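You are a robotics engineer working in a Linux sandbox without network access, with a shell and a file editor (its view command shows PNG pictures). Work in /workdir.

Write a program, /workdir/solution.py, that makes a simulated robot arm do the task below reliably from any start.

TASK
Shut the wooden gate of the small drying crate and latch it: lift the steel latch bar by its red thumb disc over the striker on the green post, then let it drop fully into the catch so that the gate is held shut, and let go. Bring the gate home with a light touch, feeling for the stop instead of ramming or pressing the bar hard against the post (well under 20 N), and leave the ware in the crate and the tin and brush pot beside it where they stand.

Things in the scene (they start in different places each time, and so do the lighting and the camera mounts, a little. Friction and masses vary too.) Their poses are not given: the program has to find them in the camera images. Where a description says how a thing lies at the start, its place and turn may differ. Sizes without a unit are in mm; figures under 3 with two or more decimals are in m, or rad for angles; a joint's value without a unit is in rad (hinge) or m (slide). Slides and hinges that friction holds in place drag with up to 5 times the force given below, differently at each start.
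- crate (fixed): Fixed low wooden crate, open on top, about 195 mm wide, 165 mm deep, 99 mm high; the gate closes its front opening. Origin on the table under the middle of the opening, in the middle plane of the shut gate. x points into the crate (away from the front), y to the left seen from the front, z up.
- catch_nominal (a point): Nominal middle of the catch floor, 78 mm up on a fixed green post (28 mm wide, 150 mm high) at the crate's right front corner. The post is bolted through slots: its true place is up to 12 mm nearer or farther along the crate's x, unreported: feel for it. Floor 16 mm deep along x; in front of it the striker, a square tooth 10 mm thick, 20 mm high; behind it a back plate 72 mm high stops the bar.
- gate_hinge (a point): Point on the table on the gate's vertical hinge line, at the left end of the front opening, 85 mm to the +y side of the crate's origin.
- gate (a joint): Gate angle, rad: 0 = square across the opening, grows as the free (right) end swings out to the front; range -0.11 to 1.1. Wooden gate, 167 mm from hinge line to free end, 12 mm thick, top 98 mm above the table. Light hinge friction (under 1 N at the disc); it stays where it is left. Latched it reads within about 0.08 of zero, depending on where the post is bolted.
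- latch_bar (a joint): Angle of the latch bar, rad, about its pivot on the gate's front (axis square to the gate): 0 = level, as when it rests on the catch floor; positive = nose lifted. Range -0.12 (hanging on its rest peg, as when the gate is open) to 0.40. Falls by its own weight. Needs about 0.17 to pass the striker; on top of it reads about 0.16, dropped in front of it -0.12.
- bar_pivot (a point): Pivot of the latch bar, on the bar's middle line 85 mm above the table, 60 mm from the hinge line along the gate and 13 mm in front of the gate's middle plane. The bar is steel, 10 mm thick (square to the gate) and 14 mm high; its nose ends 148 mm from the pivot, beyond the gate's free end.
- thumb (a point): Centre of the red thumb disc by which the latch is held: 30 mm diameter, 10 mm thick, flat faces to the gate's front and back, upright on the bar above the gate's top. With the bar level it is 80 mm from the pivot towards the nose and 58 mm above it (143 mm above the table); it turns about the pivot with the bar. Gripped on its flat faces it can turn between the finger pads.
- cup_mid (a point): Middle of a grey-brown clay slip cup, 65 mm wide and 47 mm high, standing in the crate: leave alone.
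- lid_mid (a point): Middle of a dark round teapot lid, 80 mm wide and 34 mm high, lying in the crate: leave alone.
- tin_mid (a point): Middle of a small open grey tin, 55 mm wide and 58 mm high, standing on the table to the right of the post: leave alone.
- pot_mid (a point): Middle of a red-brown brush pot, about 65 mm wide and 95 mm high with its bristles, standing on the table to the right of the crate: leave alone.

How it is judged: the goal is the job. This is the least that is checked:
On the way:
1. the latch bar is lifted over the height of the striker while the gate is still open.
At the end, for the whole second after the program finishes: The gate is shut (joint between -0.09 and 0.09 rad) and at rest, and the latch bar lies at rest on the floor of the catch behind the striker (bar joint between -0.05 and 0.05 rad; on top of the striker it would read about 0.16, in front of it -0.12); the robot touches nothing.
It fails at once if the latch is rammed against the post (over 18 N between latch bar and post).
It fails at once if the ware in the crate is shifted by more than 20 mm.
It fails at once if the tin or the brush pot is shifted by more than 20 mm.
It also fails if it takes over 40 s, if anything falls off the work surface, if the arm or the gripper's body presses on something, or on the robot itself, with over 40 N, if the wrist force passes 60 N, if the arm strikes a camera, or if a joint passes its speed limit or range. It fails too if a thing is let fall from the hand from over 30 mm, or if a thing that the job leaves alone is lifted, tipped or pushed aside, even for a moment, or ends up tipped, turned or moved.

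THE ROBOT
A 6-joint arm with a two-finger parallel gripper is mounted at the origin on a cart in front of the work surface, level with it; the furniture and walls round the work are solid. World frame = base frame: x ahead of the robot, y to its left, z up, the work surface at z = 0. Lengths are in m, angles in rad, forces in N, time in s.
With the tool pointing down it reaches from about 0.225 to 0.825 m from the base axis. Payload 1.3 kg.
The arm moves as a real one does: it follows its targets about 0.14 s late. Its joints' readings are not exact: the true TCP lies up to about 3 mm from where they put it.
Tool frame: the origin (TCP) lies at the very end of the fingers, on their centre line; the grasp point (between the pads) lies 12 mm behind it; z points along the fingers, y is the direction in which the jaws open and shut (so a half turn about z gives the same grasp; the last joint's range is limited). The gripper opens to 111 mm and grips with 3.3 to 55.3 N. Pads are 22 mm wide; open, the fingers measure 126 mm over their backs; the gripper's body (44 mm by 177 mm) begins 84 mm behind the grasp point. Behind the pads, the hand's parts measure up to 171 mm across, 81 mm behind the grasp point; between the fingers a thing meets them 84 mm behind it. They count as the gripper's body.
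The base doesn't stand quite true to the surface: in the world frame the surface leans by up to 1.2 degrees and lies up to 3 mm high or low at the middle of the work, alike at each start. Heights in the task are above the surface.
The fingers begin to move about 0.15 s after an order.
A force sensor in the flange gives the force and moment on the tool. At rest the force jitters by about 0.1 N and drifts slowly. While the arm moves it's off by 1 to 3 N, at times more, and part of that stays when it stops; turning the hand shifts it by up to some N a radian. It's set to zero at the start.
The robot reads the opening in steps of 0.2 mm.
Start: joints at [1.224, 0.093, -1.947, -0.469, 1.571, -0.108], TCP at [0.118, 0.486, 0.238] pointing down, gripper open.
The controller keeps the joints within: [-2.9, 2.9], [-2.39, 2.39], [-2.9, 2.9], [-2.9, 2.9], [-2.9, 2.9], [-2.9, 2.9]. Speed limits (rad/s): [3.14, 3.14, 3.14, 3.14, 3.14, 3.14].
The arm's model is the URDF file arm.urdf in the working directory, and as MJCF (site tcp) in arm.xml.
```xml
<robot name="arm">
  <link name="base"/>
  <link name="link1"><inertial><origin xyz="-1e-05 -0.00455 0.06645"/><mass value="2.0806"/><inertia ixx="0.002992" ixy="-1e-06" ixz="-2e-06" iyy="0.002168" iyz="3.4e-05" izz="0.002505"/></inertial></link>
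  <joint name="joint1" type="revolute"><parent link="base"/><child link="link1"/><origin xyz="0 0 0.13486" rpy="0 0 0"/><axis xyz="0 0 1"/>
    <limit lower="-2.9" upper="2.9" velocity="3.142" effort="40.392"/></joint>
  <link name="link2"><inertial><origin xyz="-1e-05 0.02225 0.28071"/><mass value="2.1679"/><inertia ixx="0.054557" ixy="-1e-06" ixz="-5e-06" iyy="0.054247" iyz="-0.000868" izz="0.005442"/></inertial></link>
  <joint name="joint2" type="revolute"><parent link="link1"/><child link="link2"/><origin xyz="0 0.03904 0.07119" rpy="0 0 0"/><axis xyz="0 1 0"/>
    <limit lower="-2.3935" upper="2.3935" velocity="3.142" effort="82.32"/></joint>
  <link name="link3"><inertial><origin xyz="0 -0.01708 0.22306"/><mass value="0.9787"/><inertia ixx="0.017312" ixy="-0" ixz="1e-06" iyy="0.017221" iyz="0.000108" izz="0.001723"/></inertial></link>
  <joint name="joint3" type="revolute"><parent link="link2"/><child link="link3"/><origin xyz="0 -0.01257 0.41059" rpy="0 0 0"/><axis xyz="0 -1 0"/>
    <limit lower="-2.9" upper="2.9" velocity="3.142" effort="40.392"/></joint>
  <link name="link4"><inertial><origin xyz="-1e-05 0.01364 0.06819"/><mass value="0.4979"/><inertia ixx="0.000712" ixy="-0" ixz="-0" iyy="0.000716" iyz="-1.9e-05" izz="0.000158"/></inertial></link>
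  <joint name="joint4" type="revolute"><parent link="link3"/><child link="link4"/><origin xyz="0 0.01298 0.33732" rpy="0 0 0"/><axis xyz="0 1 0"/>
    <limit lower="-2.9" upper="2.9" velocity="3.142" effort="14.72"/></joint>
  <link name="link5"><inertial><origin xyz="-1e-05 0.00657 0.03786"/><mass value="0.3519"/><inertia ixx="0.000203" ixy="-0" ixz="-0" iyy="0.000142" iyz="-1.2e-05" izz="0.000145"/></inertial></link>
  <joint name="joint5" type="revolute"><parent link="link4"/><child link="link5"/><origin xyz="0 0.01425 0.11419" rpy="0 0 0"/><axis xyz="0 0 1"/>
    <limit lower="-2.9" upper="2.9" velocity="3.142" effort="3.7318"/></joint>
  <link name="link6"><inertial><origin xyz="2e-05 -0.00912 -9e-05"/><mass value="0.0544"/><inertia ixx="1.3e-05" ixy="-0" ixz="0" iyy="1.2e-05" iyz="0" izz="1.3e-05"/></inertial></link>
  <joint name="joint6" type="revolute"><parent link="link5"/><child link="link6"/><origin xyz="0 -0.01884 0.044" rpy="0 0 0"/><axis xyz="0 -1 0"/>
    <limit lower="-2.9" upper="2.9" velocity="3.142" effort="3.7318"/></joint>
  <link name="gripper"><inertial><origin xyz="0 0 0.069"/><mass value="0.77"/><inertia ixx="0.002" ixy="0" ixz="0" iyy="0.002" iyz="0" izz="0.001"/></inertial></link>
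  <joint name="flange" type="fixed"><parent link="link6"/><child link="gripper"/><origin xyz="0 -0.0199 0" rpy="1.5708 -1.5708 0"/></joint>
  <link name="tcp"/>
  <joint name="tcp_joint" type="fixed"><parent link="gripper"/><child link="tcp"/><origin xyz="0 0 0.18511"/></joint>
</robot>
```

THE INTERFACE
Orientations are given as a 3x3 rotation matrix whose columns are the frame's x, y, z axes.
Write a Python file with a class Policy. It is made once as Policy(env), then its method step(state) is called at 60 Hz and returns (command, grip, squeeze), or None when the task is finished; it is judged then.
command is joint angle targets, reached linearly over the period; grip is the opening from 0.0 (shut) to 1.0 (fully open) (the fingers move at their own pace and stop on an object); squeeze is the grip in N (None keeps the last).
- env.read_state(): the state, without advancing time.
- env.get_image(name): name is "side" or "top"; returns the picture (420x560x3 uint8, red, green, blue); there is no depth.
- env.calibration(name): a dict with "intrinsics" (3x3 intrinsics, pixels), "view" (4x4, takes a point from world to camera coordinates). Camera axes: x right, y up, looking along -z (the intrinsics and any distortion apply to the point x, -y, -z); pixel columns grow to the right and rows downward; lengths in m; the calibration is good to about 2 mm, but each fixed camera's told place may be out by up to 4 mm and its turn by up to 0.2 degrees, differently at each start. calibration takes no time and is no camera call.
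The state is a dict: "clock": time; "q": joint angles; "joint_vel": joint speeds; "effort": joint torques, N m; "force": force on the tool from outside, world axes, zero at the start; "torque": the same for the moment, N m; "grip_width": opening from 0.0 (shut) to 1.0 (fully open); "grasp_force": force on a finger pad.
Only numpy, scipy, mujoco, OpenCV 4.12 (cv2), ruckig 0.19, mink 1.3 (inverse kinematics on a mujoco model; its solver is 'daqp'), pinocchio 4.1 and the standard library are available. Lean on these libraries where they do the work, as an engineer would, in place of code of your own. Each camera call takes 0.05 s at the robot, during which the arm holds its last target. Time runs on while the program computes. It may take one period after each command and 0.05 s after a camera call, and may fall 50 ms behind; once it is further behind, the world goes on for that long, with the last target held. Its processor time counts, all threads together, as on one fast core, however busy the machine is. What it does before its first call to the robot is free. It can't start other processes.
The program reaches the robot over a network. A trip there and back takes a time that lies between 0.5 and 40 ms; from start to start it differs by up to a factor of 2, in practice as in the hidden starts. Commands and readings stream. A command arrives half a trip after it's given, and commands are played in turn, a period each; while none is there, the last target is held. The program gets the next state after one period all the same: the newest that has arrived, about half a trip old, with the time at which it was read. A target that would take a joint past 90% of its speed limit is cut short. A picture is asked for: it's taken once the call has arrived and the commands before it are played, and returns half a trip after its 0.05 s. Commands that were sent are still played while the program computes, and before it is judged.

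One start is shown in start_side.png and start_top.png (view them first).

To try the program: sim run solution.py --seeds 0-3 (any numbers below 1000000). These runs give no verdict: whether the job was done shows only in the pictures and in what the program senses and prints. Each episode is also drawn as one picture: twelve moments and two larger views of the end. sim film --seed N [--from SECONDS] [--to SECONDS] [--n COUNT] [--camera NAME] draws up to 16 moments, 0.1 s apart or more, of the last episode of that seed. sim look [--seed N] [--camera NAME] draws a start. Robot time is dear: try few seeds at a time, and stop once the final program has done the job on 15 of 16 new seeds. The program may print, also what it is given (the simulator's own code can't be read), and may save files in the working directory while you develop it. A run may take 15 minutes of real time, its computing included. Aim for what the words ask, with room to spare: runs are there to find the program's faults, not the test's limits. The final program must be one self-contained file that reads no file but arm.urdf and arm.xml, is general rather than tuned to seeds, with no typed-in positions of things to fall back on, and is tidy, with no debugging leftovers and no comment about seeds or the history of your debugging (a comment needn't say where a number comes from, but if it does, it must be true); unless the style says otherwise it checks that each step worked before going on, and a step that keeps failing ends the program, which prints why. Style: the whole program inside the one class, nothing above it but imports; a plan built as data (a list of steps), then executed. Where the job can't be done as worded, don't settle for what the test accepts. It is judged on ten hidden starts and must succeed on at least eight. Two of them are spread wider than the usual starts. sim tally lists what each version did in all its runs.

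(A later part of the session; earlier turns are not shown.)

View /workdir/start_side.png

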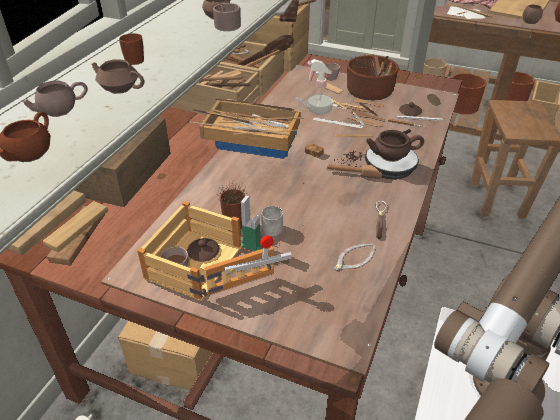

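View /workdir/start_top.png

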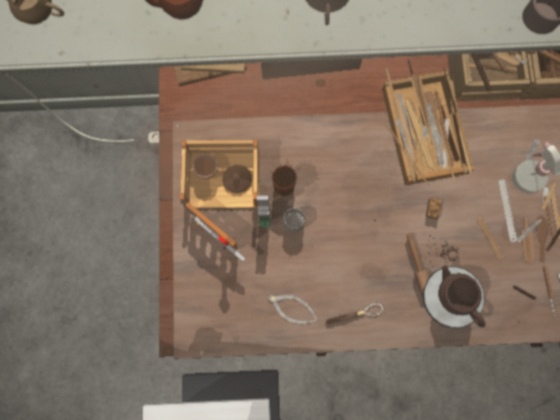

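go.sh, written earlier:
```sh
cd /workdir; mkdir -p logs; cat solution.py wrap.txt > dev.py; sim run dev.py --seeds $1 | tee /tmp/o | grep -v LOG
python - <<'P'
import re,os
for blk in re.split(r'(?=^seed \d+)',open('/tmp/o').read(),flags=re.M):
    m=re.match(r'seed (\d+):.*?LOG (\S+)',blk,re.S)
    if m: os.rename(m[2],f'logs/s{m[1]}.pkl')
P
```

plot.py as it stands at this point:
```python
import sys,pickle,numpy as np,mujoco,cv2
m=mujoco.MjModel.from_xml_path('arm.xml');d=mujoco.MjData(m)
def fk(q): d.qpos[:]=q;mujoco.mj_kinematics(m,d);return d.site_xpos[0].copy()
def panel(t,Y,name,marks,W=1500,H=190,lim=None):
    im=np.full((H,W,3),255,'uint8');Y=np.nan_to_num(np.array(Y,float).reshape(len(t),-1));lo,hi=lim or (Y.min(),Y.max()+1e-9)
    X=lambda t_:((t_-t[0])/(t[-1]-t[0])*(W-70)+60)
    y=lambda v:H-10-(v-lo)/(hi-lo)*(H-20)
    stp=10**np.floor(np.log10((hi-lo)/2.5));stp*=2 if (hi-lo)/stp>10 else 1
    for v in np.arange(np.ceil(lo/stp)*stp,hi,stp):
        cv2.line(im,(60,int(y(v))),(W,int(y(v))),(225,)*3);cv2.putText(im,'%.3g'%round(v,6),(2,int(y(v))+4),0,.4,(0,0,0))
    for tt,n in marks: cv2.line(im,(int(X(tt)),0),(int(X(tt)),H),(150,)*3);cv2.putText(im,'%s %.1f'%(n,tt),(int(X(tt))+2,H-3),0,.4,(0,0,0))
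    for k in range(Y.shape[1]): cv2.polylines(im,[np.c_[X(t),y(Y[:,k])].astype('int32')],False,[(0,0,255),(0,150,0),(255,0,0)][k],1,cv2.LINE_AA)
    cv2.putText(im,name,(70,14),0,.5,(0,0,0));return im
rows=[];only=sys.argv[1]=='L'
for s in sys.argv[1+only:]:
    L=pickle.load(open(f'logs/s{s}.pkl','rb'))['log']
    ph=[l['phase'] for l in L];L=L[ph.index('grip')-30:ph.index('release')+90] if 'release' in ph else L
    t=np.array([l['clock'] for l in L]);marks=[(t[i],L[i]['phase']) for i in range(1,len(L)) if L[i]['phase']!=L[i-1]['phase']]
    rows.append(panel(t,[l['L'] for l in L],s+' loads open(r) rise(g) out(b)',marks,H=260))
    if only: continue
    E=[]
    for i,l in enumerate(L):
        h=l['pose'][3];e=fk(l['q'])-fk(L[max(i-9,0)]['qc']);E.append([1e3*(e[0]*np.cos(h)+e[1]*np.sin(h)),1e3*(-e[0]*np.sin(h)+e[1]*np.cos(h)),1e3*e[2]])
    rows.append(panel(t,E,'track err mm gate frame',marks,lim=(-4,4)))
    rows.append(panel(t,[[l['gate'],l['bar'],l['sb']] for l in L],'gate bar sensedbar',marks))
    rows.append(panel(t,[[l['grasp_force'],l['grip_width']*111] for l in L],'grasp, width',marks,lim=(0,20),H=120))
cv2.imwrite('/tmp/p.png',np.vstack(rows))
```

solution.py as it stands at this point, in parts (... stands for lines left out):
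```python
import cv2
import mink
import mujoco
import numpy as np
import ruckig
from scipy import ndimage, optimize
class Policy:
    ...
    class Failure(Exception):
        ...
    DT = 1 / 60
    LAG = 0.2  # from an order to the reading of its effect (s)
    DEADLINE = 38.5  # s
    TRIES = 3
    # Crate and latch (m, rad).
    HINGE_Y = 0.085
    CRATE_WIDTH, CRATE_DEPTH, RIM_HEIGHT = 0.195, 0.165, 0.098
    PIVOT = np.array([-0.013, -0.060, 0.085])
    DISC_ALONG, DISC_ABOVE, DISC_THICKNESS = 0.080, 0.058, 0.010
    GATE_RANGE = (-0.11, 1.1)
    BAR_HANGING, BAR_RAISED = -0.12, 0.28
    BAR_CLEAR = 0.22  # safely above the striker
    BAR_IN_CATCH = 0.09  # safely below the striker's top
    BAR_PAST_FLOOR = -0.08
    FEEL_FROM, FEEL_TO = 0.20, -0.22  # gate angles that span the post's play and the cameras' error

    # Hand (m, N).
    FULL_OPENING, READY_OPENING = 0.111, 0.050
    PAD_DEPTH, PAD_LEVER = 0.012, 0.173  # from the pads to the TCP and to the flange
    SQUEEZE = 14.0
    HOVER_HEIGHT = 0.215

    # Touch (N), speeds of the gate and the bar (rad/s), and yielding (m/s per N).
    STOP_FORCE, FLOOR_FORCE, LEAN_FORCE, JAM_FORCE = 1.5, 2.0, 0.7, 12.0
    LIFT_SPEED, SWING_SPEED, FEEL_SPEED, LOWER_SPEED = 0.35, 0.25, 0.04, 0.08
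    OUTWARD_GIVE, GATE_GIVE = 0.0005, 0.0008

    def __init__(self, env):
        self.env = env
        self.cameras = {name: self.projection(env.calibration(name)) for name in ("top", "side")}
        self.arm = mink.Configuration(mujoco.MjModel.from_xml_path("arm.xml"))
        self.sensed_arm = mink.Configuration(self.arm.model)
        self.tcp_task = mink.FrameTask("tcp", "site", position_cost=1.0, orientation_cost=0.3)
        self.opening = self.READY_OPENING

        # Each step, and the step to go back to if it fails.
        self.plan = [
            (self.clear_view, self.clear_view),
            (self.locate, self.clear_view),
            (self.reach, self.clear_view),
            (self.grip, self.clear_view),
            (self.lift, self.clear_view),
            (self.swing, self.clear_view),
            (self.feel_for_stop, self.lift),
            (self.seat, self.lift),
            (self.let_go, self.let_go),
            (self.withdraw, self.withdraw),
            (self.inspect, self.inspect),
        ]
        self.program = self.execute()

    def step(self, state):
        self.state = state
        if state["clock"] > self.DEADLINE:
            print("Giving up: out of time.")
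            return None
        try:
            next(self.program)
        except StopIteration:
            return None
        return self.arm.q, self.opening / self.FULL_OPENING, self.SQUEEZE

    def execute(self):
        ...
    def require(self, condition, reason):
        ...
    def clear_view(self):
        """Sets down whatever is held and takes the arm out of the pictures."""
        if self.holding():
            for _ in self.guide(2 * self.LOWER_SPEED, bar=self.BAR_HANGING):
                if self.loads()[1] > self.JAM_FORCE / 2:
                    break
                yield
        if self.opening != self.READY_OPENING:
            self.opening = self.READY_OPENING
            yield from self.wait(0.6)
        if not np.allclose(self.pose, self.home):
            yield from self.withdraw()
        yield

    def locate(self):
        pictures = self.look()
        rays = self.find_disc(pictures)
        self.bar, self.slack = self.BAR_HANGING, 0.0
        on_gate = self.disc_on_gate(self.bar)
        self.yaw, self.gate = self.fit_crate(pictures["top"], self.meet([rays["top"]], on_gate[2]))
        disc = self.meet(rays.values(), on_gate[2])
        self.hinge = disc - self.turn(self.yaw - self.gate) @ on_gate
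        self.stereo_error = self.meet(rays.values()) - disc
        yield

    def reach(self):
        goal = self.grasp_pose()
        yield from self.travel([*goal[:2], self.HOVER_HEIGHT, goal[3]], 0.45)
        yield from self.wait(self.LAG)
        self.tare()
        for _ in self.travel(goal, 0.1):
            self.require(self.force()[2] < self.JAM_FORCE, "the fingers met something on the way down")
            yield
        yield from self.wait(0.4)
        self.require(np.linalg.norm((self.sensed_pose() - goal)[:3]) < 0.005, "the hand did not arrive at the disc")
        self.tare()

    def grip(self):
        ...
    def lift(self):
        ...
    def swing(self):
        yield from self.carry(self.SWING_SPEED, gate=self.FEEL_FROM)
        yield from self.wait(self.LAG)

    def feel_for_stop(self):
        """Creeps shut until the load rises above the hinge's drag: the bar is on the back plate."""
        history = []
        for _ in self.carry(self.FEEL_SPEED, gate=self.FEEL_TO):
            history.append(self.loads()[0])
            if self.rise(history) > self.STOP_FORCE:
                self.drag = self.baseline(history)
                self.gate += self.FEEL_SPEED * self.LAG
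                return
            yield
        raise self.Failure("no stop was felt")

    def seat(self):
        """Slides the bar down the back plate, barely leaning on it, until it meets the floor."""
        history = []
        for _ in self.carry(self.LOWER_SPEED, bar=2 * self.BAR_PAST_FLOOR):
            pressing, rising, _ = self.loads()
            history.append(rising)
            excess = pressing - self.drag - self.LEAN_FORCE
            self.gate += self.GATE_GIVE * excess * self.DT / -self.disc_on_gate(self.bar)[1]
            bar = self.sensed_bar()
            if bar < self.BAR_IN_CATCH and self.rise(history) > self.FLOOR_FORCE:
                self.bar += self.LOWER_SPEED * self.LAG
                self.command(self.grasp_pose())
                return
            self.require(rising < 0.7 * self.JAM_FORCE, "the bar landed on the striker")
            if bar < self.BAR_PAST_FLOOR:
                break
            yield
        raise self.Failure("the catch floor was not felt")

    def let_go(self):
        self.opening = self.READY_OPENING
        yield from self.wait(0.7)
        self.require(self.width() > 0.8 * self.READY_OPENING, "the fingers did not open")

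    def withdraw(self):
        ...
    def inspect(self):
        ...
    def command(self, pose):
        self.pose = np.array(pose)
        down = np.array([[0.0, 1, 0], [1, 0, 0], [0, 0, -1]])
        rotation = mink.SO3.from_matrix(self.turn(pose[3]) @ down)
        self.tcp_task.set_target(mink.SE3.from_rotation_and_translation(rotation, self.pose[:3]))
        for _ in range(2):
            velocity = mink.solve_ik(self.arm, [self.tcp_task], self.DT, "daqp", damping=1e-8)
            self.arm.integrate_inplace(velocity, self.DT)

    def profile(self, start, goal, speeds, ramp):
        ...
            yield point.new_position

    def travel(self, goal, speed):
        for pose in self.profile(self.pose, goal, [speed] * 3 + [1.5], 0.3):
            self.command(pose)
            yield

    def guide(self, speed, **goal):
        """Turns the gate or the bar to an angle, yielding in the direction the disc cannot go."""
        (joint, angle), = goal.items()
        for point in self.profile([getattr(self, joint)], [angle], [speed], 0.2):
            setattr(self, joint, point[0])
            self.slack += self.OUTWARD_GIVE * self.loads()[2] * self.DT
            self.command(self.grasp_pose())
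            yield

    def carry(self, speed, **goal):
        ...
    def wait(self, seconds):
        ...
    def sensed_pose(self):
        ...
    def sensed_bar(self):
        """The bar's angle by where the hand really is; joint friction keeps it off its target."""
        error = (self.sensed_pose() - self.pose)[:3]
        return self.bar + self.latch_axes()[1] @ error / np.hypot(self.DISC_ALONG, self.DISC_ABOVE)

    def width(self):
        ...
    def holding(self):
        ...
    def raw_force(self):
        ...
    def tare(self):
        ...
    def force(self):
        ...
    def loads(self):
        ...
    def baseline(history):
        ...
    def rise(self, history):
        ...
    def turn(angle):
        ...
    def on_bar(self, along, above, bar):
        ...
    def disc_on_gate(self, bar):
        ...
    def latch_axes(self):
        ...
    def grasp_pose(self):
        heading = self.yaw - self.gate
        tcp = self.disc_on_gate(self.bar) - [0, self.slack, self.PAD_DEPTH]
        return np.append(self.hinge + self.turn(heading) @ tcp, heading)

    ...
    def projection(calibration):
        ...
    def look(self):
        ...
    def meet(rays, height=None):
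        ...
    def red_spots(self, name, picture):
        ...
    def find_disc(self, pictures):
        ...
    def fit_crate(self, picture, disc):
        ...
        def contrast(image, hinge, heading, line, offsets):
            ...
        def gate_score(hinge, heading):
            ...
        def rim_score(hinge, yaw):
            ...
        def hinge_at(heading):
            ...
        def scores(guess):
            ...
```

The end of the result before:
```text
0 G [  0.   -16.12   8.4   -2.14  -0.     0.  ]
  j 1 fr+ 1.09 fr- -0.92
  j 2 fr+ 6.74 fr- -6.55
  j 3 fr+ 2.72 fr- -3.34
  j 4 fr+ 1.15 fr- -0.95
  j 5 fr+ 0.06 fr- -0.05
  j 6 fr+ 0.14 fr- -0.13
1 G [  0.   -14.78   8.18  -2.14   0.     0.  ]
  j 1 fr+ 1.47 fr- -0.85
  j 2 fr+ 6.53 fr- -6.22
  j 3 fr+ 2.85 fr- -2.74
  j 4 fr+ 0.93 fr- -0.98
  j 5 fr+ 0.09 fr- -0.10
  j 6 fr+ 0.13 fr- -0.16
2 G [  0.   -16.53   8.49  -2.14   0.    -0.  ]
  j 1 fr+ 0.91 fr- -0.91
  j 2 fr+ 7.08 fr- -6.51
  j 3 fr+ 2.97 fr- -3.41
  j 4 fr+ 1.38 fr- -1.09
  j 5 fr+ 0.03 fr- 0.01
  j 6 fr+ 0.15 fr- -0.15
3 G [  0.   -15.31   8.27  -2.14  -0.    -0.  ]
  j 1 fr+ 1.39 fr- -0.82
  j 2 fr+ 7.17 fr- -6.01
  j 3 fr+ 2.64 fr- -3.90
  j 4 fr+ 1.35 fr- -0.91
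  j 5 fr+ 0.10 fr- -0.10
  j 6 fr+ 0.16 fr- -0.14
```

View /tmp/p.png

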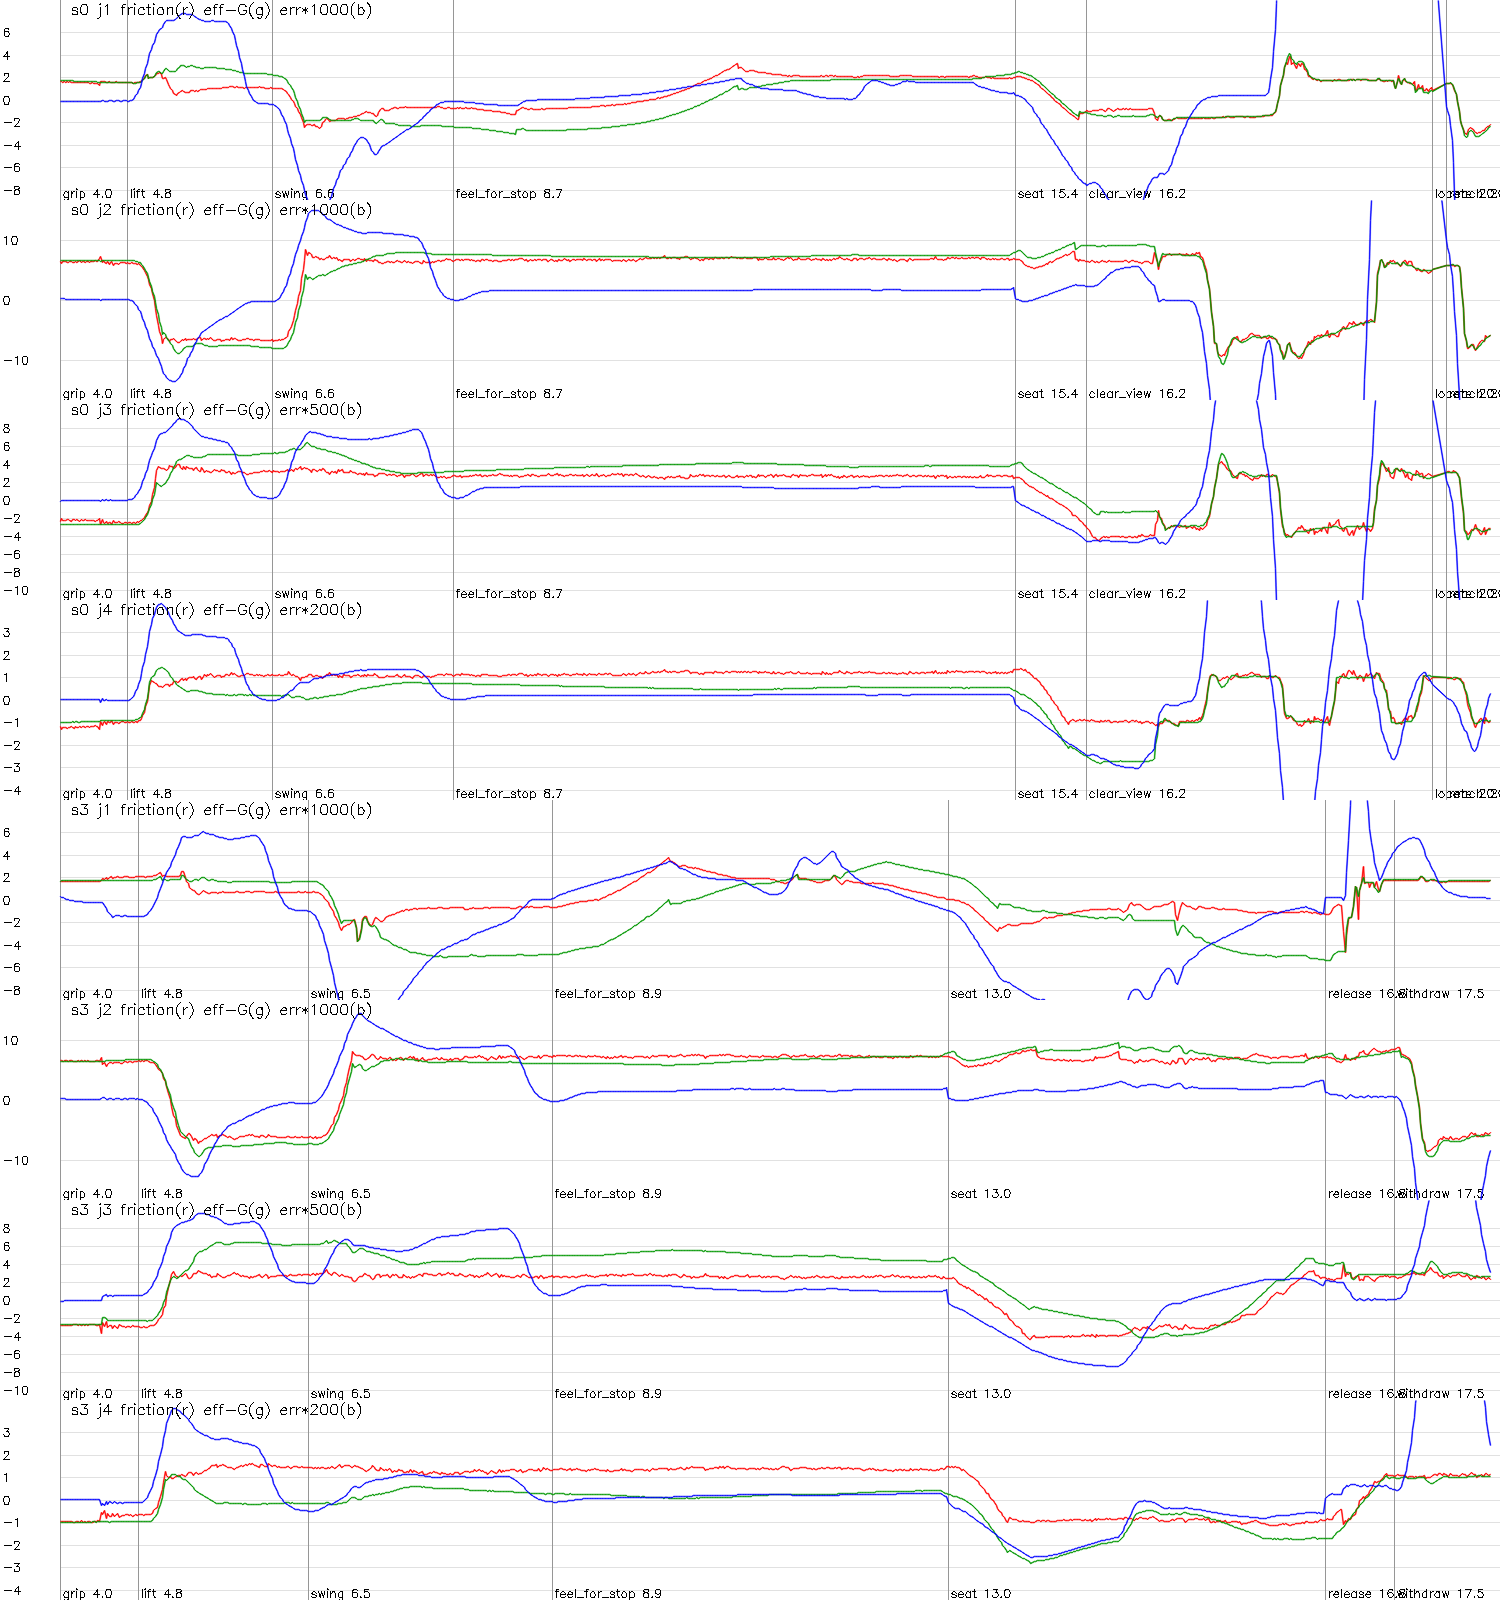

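```bash
cd /workdir; python - <<'E'
s=open('solution.py').read()
def rep(a,b):
    global s
    assert s.count(a)==1,a
    s=s.replace(a,b)
rep('''    BAR_PAST_FLOOR = -0.08
''','''    BAR_NEAR_FLOOR, BAR_PAST_FLOOR = 0.05, -0.08
    GATE_AT_POST = 0.13  # any nearer to shut, and the bar may be in or on the catch
''')
rep('''    SQUEEZE = 14.0
    HOVER_HEIGHT = 0.215
''','''    SQUEEZE = 12.0
    HOVER_HEIGHT = 0.215

    # How far a joint's target must lead it to overcome its friction (rad), a little under the measured values.
    FRICTION_LEAD = np.array([0.0025, 0.0048, 0.0046, 0.0042, 0.0, 0.0])
''')
rep('''    STOP_FORCE, FLOOR_FORCE, LEAN_FORCE, JAM_FORCE = 1.5, 2.0, 0.7, 12.0
''','''    STOP_FORCE, FLOOR_FORCE, LEAN_FORCE, LEAN_LIMIT = 1.2, 2.0, 0.5, 4.0
    BUMP_FORCE, JAM_FORCE = 9.0, 15.0
''')
rep('''        self.opening = self.READY_OPENING

        # Each''','''        self.lead = np.zeros(6)
        self.opening = self.READY_OPENING

        # Each''')
rep("return self.arm.q, self.opening","return self.arm.q + self.lead, self.opening")
rep('''        for _ in range(2):
            velocity = mink.solve_ik(self.arm, [self.tcp_task], self.DT, "daqp", damping=1e-8)
            self.arm.integrate_inplace(velocity, self.DT)
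''','''        before = self.arm.q
        for _ in range(2):
            velocity = mink.solve_ik(self.arm, [self.tcp_task], self.DT, "daqp", damping=1e-8)
            self.arm.integrate_inplace(velocity, self.DT)
        self.lead = np.clip(self.lead + 8 * (self.arm.q - before), -self.FRICTION_LEAD, self.FRICTION_LEAD)
''')
rep("> self.JAM_FORCE / 2:","> self.BUMP_FORCE:")
rep("self.force()[2] < self.JAM_FORCE","self.force()[2] < self.BUMP_FORCE")
rep('''        disc = self.meet(rays.values(), on_gate[2])
''','''        self.require(self.gate > self.GATE_AT_POST, "the bar is at the post, where gripping it anew could force it")
        disc = self.meet(rays.values(), on_gate[2])
''')
a=s.index('        history = []\n        for _ in self.carry(self.LOWER_SPEED');b=s.index('    def let_go')
s=s[:a]+'''        history = []
        give_up = self.state["clock"] + 2 * (self.BAR_RAISED - self.BAR_PAST_FLOOR) / self.LOWER_SPEED
        while self.sensed_bar() > self.BAR_PAST_FLOOR and self.state["clock"] < give_up:
            pressing, rising, _ = self.loads()
            history.append(rising)
            near_floor = self.sensed_bar() < self.BAR_NEAR_FLOOR
            if rising > self.BUMP_FORCE or (near_floor and self.rise(history) > self.FLOOR_FORCE):
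                self.require(self.sensed_bar() < self.BAR_IN_CATCH, "the bar landed on the striker")
                self.bar += self.LOWER_SPEED * self.LAG
                self.follow()
                return
            excess = pressing - self.drag - self.LEAN_FORCE
            self.gate += self.GATE_GIVE * excess * self.DT / -self.disc_on_gate(self.bar)[1]
            self.bar -= self.LOWER_SPEED * np.clip(2 * (1 - excess / self.LEAN_LIMIT), 0, 1) * self.DT
            self.follow()
            self.check_hold()
            yield
        raise self.Failure("the catch floor was not felt")

'''+s[b:]
a=s.index('    def guide(');b=s.index('    def wait(')
s=s[:a]+'''    def follow(self):
        """Aims the hand at the disc for the present angles, yielding in the direction the disc cannot go."""
        self.slack += self.OUTWARD_GIVE * self.loads()[2] * self.DT
        self.command(self.grasp_pose())

    def guide(self, speed, gate=None, bar=None):
        """Turns the gate or the bar to the given angle."""
        goal = [self.gate if gate is None else gate, self.bar if bar is None else bar]
        for self.gate, self.bar in self.profile([self.gate, self.bar], goal, [speed] * 2, 0.2):
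            self.follow()
            yield

    def carry(self, speed, **goal):
        for _ in self.guide(speed, **goal):
            self.check_hold()
            yield

    def check_hold(self):
        self.require(self.holding(), "the disc slipped from the pads")
        self.require(np.abs(self.loads()).max() < self.JAM_FORCE, "the latch is jammed")

'''+s[b:]
open('solution.py','w').write(s)
E
bash go.sh 0-3; python plot.py L 0 1 2 3
```

View /tmp/p.png

```text
seed 0: ran (25.37 s)
  peaks (forces smoothed over 0.04 s; joint_speed as a share of its limit): {'wrist_N': 6.9, 'joint_speed': 0.48}
  printed:
    Latched: gate -0.047 rad, bar -0.002 rad.
    yaw -0.22 g0 0.62 stop -0.054 drag 3.9 maxpress 5.1 floor -0.059 gate drift 0.001 minbar 0.256 maxbar 0.341 maxL [9.  6.4 4.8]
seed 1: ran (23.61 s)
  peaks (forces smoothed over 0.04 s; joint_speed as a share of its limit): {'wrist_N': 8.65, 'joint_speed': 0.48}
  printed:
    Latched: gate 0.019 rad, bar -0.001 rad.
    yaw -0.38 g0 0.63 stop -0.001 drag 3.3 maxpress 5.4 floor -0.027 gate drift -0.002 minbar 0.251 maxbar 0.320 maxL [8.7 5.7 7.4]
seed 2: ran (31.07 s, 0.06 s of it while the program computed)
  peaks (forces smoothed over 0.04 s; joint_speed as a share of its limit): {'wrist_N': 12.01, 'joint_speed': 0.5}
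  printed:
    seat failed: the catch floor was not felt
    lift failed: the bar did not rise above the striker
    locate failed: the bar is at the post, where gripping it anew could force it
    locate failed: the bar is at the post, where gripping it anew could force it
    locate failed: the bar is at the post, where gripping it anew could force it
    Giving up: locate failed 3 times.
    yaw -0.00 g0 0.50 stop -0.037 drag 5.7 maxpress 5.4 floor -0.078 gate drift 0.054 minbar 0.172 maxbar 0.329 maxL [11.1 10.8 11. ]
seed 3: ran (22.13 s)
  peaks (forces smoothed over 0.04 s; joint_speed as a share of its limit): {'wrist_N': 9.73, 'joint_speed': 0.48}
  printed:
    Latched: gate 0.044 rad, bar 0.008 rad.
    yaw -0.30 g0 0.70 stop 0.051 drag 3.1 maxpress 4.8 floor -0.030 gate drift -0.007 minbar 0.256 maxbar 0.316 maxL [7.9 5.2 7.9]
seed 0 drawn, picture: /workdir/pics/film_24_0.png
seed 1 drawn, picture: /workdir/pics/film_24_1.png
seed 2 drawn, picture: /workdir/pics/film_24_2.png
seed 3 drawn, picture: /workdir/pics/film_24_3.png
4 run
```

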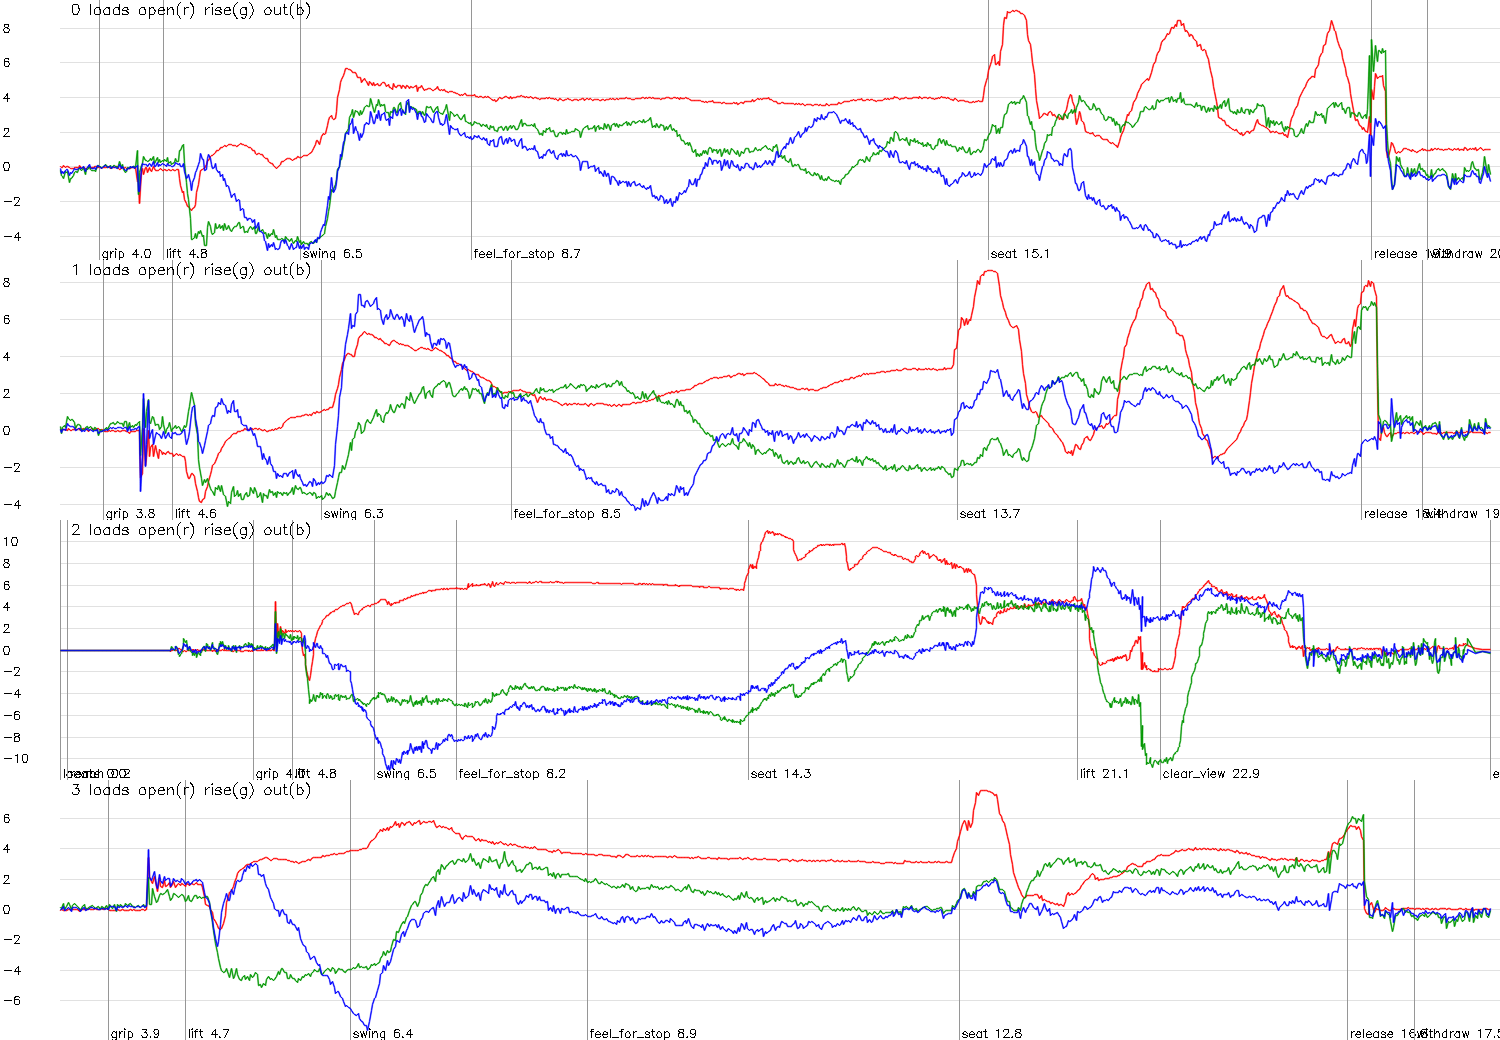

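```bash
cd /workdir; cat > plot2.py <<'E'
import sys
exec(open('plot.py').read().split('rows=[]')[0])
rows=[]
for s in sys.argv[1:]:
    L=pickle.load(open(f'logs/s{s}.pkl','rb'))['log']
    ph=[l['phase'] for l in L];L=L[ph.index('grip'):ph.index('seat')+500]
    t=np.array([l['clock'] for l in L]);marks=[(t[i],L[i]['phase']) for i in range(1,len(L)) if L[i]['phase']!=L[i-1]['phase']]
    q=np.array([l['q'] for l in L]);qc=np.array([l['qc'] for l in L]);k=np.maximum(np.arange(len(L))-9,0)
    rows.append(panel(t,[l['L'] for l in L],s+' loads open(r) rise(g) out(b)',marks,H=200))
    E=[];F=[]
    for i,l in enumerate(L):
        h=l['pose'][3];c,s_=np.cos(h),np.sin(h);Rm=np.array([[c,s_,0],[-s_,c,0],[0,0,1]])
        E.append(1e3*Rm@(fk(l['q'])-fk(qc[k[i]])));F.append([(Rm@(l['force']-L[0]['force']))[1],(Rm@(l['torque']-L[0]['torque']))[0]/.173,l['force'][2]-L[0]['force'][2]])
    rows.append(panel(t,E,'track err mm gate frame',marks,lim=(-6,6),H=150))
    rows.append(panel(t,F,'Fy(r) Fy from torque(g) Fz(b)',marks,H=150))
    rows.append(panel(t,(q-qc[k])[:,:3]*1e3,'err123',marks,lim=(-12,12),H=150))
    rows.append(panel(t,[[l['gate'],l['bar'],l['slack']*100] for l in L],'gate bar slack*100',marks,H=150))
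cv2.imwrite('/tmp/p.png',np.vstack(rows))
E
python plot2.py 2 0
```

View /tmp/p.png

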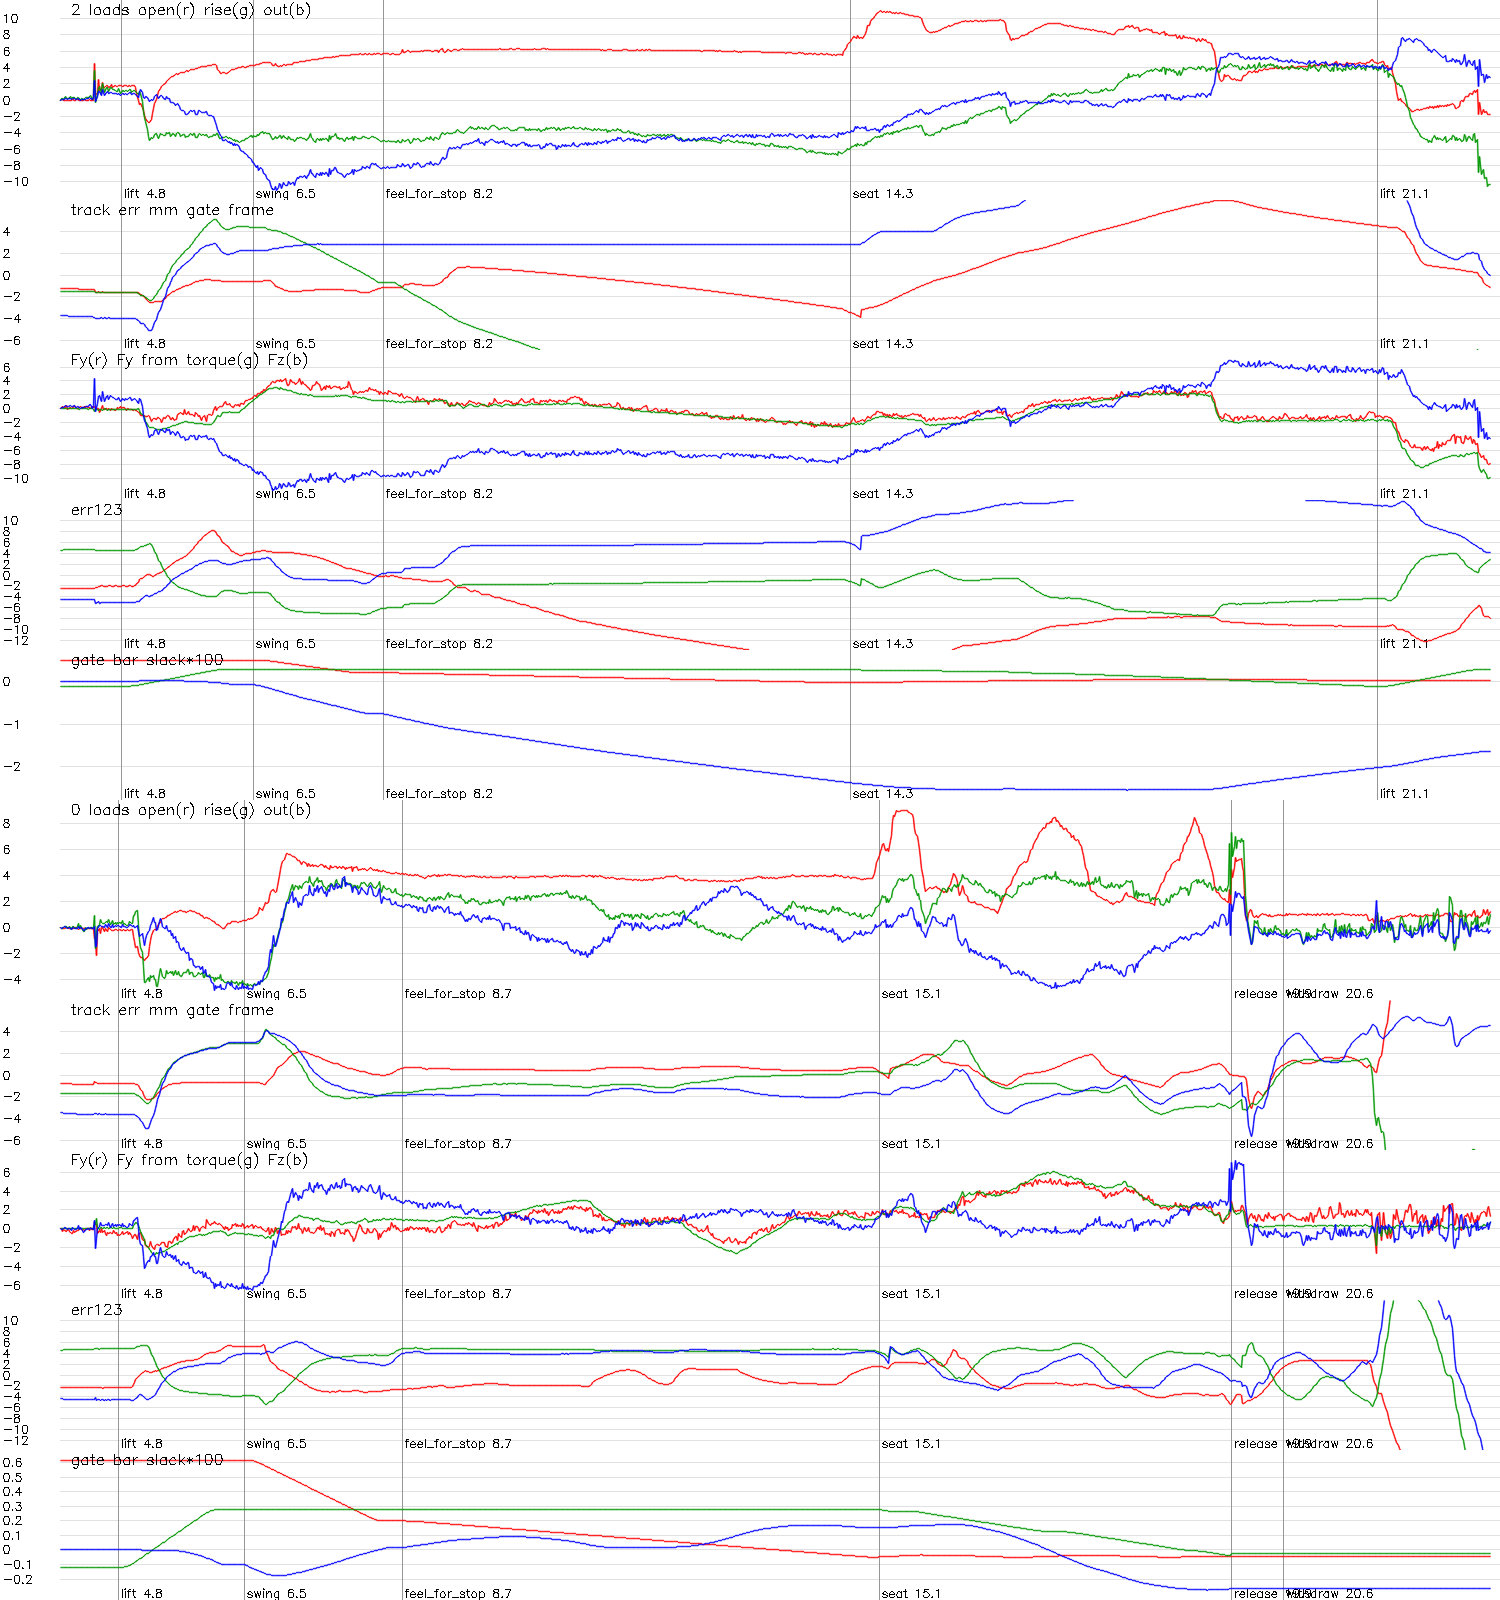

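```bash
cd /workdir; python - <<'E'
s=open('solution.py').read()
def rep(a,b):
    global s
    assert s.count(a)==1,a
    s=s.replace(a,b)
rep('''
    # How far a joint's target must lead it to overcome its friction (rad), a little under the measured values.
    FRICTION_LEAD = np.array([0.0025, 0.0048, 0.0046, 0.0042, 0.0, 0.0])
''','')
rep('        self.lead = np.zeros(6)\n','')
rep(' + self.lead,',',')
rep('        before = self.arm.q\n','')
rep('        self.lead = np.clip(self.lead + 8 * (self.arm.q - before), -self.FRICTION_LEAD, self.FRICTION_LEAD)\n','')
rep('1.2, 2.0, 0.5, 4.0','1.2, 2.0, 1.5, 4.0')
rep('0.0005, 0.0008','0.0004, 0.0006\n    MAX_SLACK = 0.008')
rep('BAR_CLEAR = 0.22','BAR_CLEAR = 0.20')
rep('''        self.slack += self.OUTWARD_GIVE * self.loads()[2] * self.DT
''','''        slack = self.slack + self.OUTWARD_GIVE * self.loads()[2] * self.DT
        self.slack = np.clip(slack, -self.MAX_SLACK, self.MAX_SLACK)
''')
rep('''        tcp = self.disc_on_gate(self.bar) - [0, self.slack, self.PAD_DEPTH]
        return np.append(self.hinge + self.turn(heading) @ tcp, heading)
''','''        pads = self.hinge + self.turn(heading) @ self.disc_on_gate(self.bar) + self.slack * self.latch_axes()[2]
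        return np.append(pads - [0, 0, self.PAD_DEPTH], heading)
''')
a=s.index('''        """The bar's angle by where''');b=s.index('    def width')
s=s[:a]+'''        """The bar's angle by the hand's real height; joint friction keeps the hand off its target."""
        above_pivot = self.sensed_pose()[2] + self.PAD_DEPTH - self.PIVOT[2]
        radius = np.hypot(self.DISC_ALONG, self.DISC_ABOVE)
        return np.arcsin(np.clip(above_pivot / radius, -1, 1)) - np.arctan2(self.DISC_ABOVE, self.DISC_ALONG)

'''+s[b:]
rep('''        yield from self.wait(self.LAG)

    def feel''','''        yield from self.wait(self.LAG)
        self.require(self.sensed_bar() > self.BAR_CLEAR, "the bar has sunk too low to pass the striker")

    def feel''')
rep("(self.swing, self.clear_view)","(self.swing, self.lift)")
open('solution.py','w').write(s)
E
sed -i "s/maxbar %.3f'%(/maxbar %.3f slack %.1f..%.1f'%(/; s/for l in P('swing')+f)),'maxL'/for l in P('swing')+f),1e3*min(l['slack'] for l in f+s),1e3*max(l['slack'] for l in f+s)),'maxL'/" wrap.txt
bash go.sh 0-3; python plot.py L 0 1 2 3
```

View /tmp/p.png

```text
seed 0: ran (25.27 s)
  peaks (forces smoothed over 0.04 s; joint_speed as a share of its limit): {'wrist_N': 8.68, 'joint_speed': 0.48}
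  printed:
    Latched: gate -0.052 rad, bar 0.003 rad.
    yaw -0.22 g0 0.62 stop -0.060 drag 4.7 maxpress 5.9 floor -0.002 gate drift -0.002 minbar 0.272 maxbar 0.343 slack -0.6..0.0 maxL [10.6  4.9  5.2]
seed 1: ran (23.42 s)
  peaks (forces smoothed over 0.04 s; joint_speed as a share of its limit): {'wrist_N': 7.47, 'joint_speed': 0.48}
  printed:
    Latched: gate 0.019 rad, bar -0.001 rad.
    yaw -0.38 g0 0.63 stop -0.011 drag 0.1 maxpress 7.8 floor 0.005 gate drift 0.004 minbar 0.287 maxbar 0.344 slack -0.1..1.1 maxL [7.9 5.1 5.9]
seed 2: ran (39.87 s, 0.05 s of it while the program computed)
  peaks (forces smoothed over 0.04 s; joint_speed as a share of its limit): {'wrist_N': 11.53, 'joint_speed': 0.48}
  printed:
    seat failed: the bar landed on the striker
    seat failed: the catch floor was not felt
    seat failed: the catch floor was not felt
    Giving up: seat failed 3 times.
    Giving up: out of time.
    yaw -0.03 g0 0.50 stop 0.157 drag 4.3 maxpress 7.2 floor -0.079 gate drift 0.156 minbar 0.203 maxbar 0.363 slack -3.0..0.3 maxL [11.5 11.4  6.3]
seed 3: ran (22.87 s)
  peaks (forces smoothed over 0.04 s; joint_speed as a share of its limit): {'wrist_N': 9.06, 'joint_speed': 0.48}
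  printed:
    Latched: gate 0.043 rad, bar 0.009 rad.
    yaw -0.30 g0 0.70 stop 0.042 drag 3.4 maxpress 7.6 floor -0.001 gate drift 0.011 minbar 0.261 maxbar 0.341 slack -3.0..-0.8 maxL [10.9  5.5  7.3]
seed 0 drawn, picture: /workdir/pics/film_28_0.png
seed 1 drawn, picture: /workdir/pics/film_28_1.png
seed 2 drawn, picture: /workdir/pics/film_28_2.png
seed 3 drawn, picture: /workdir/pics/film_28_3.png
4 run
```

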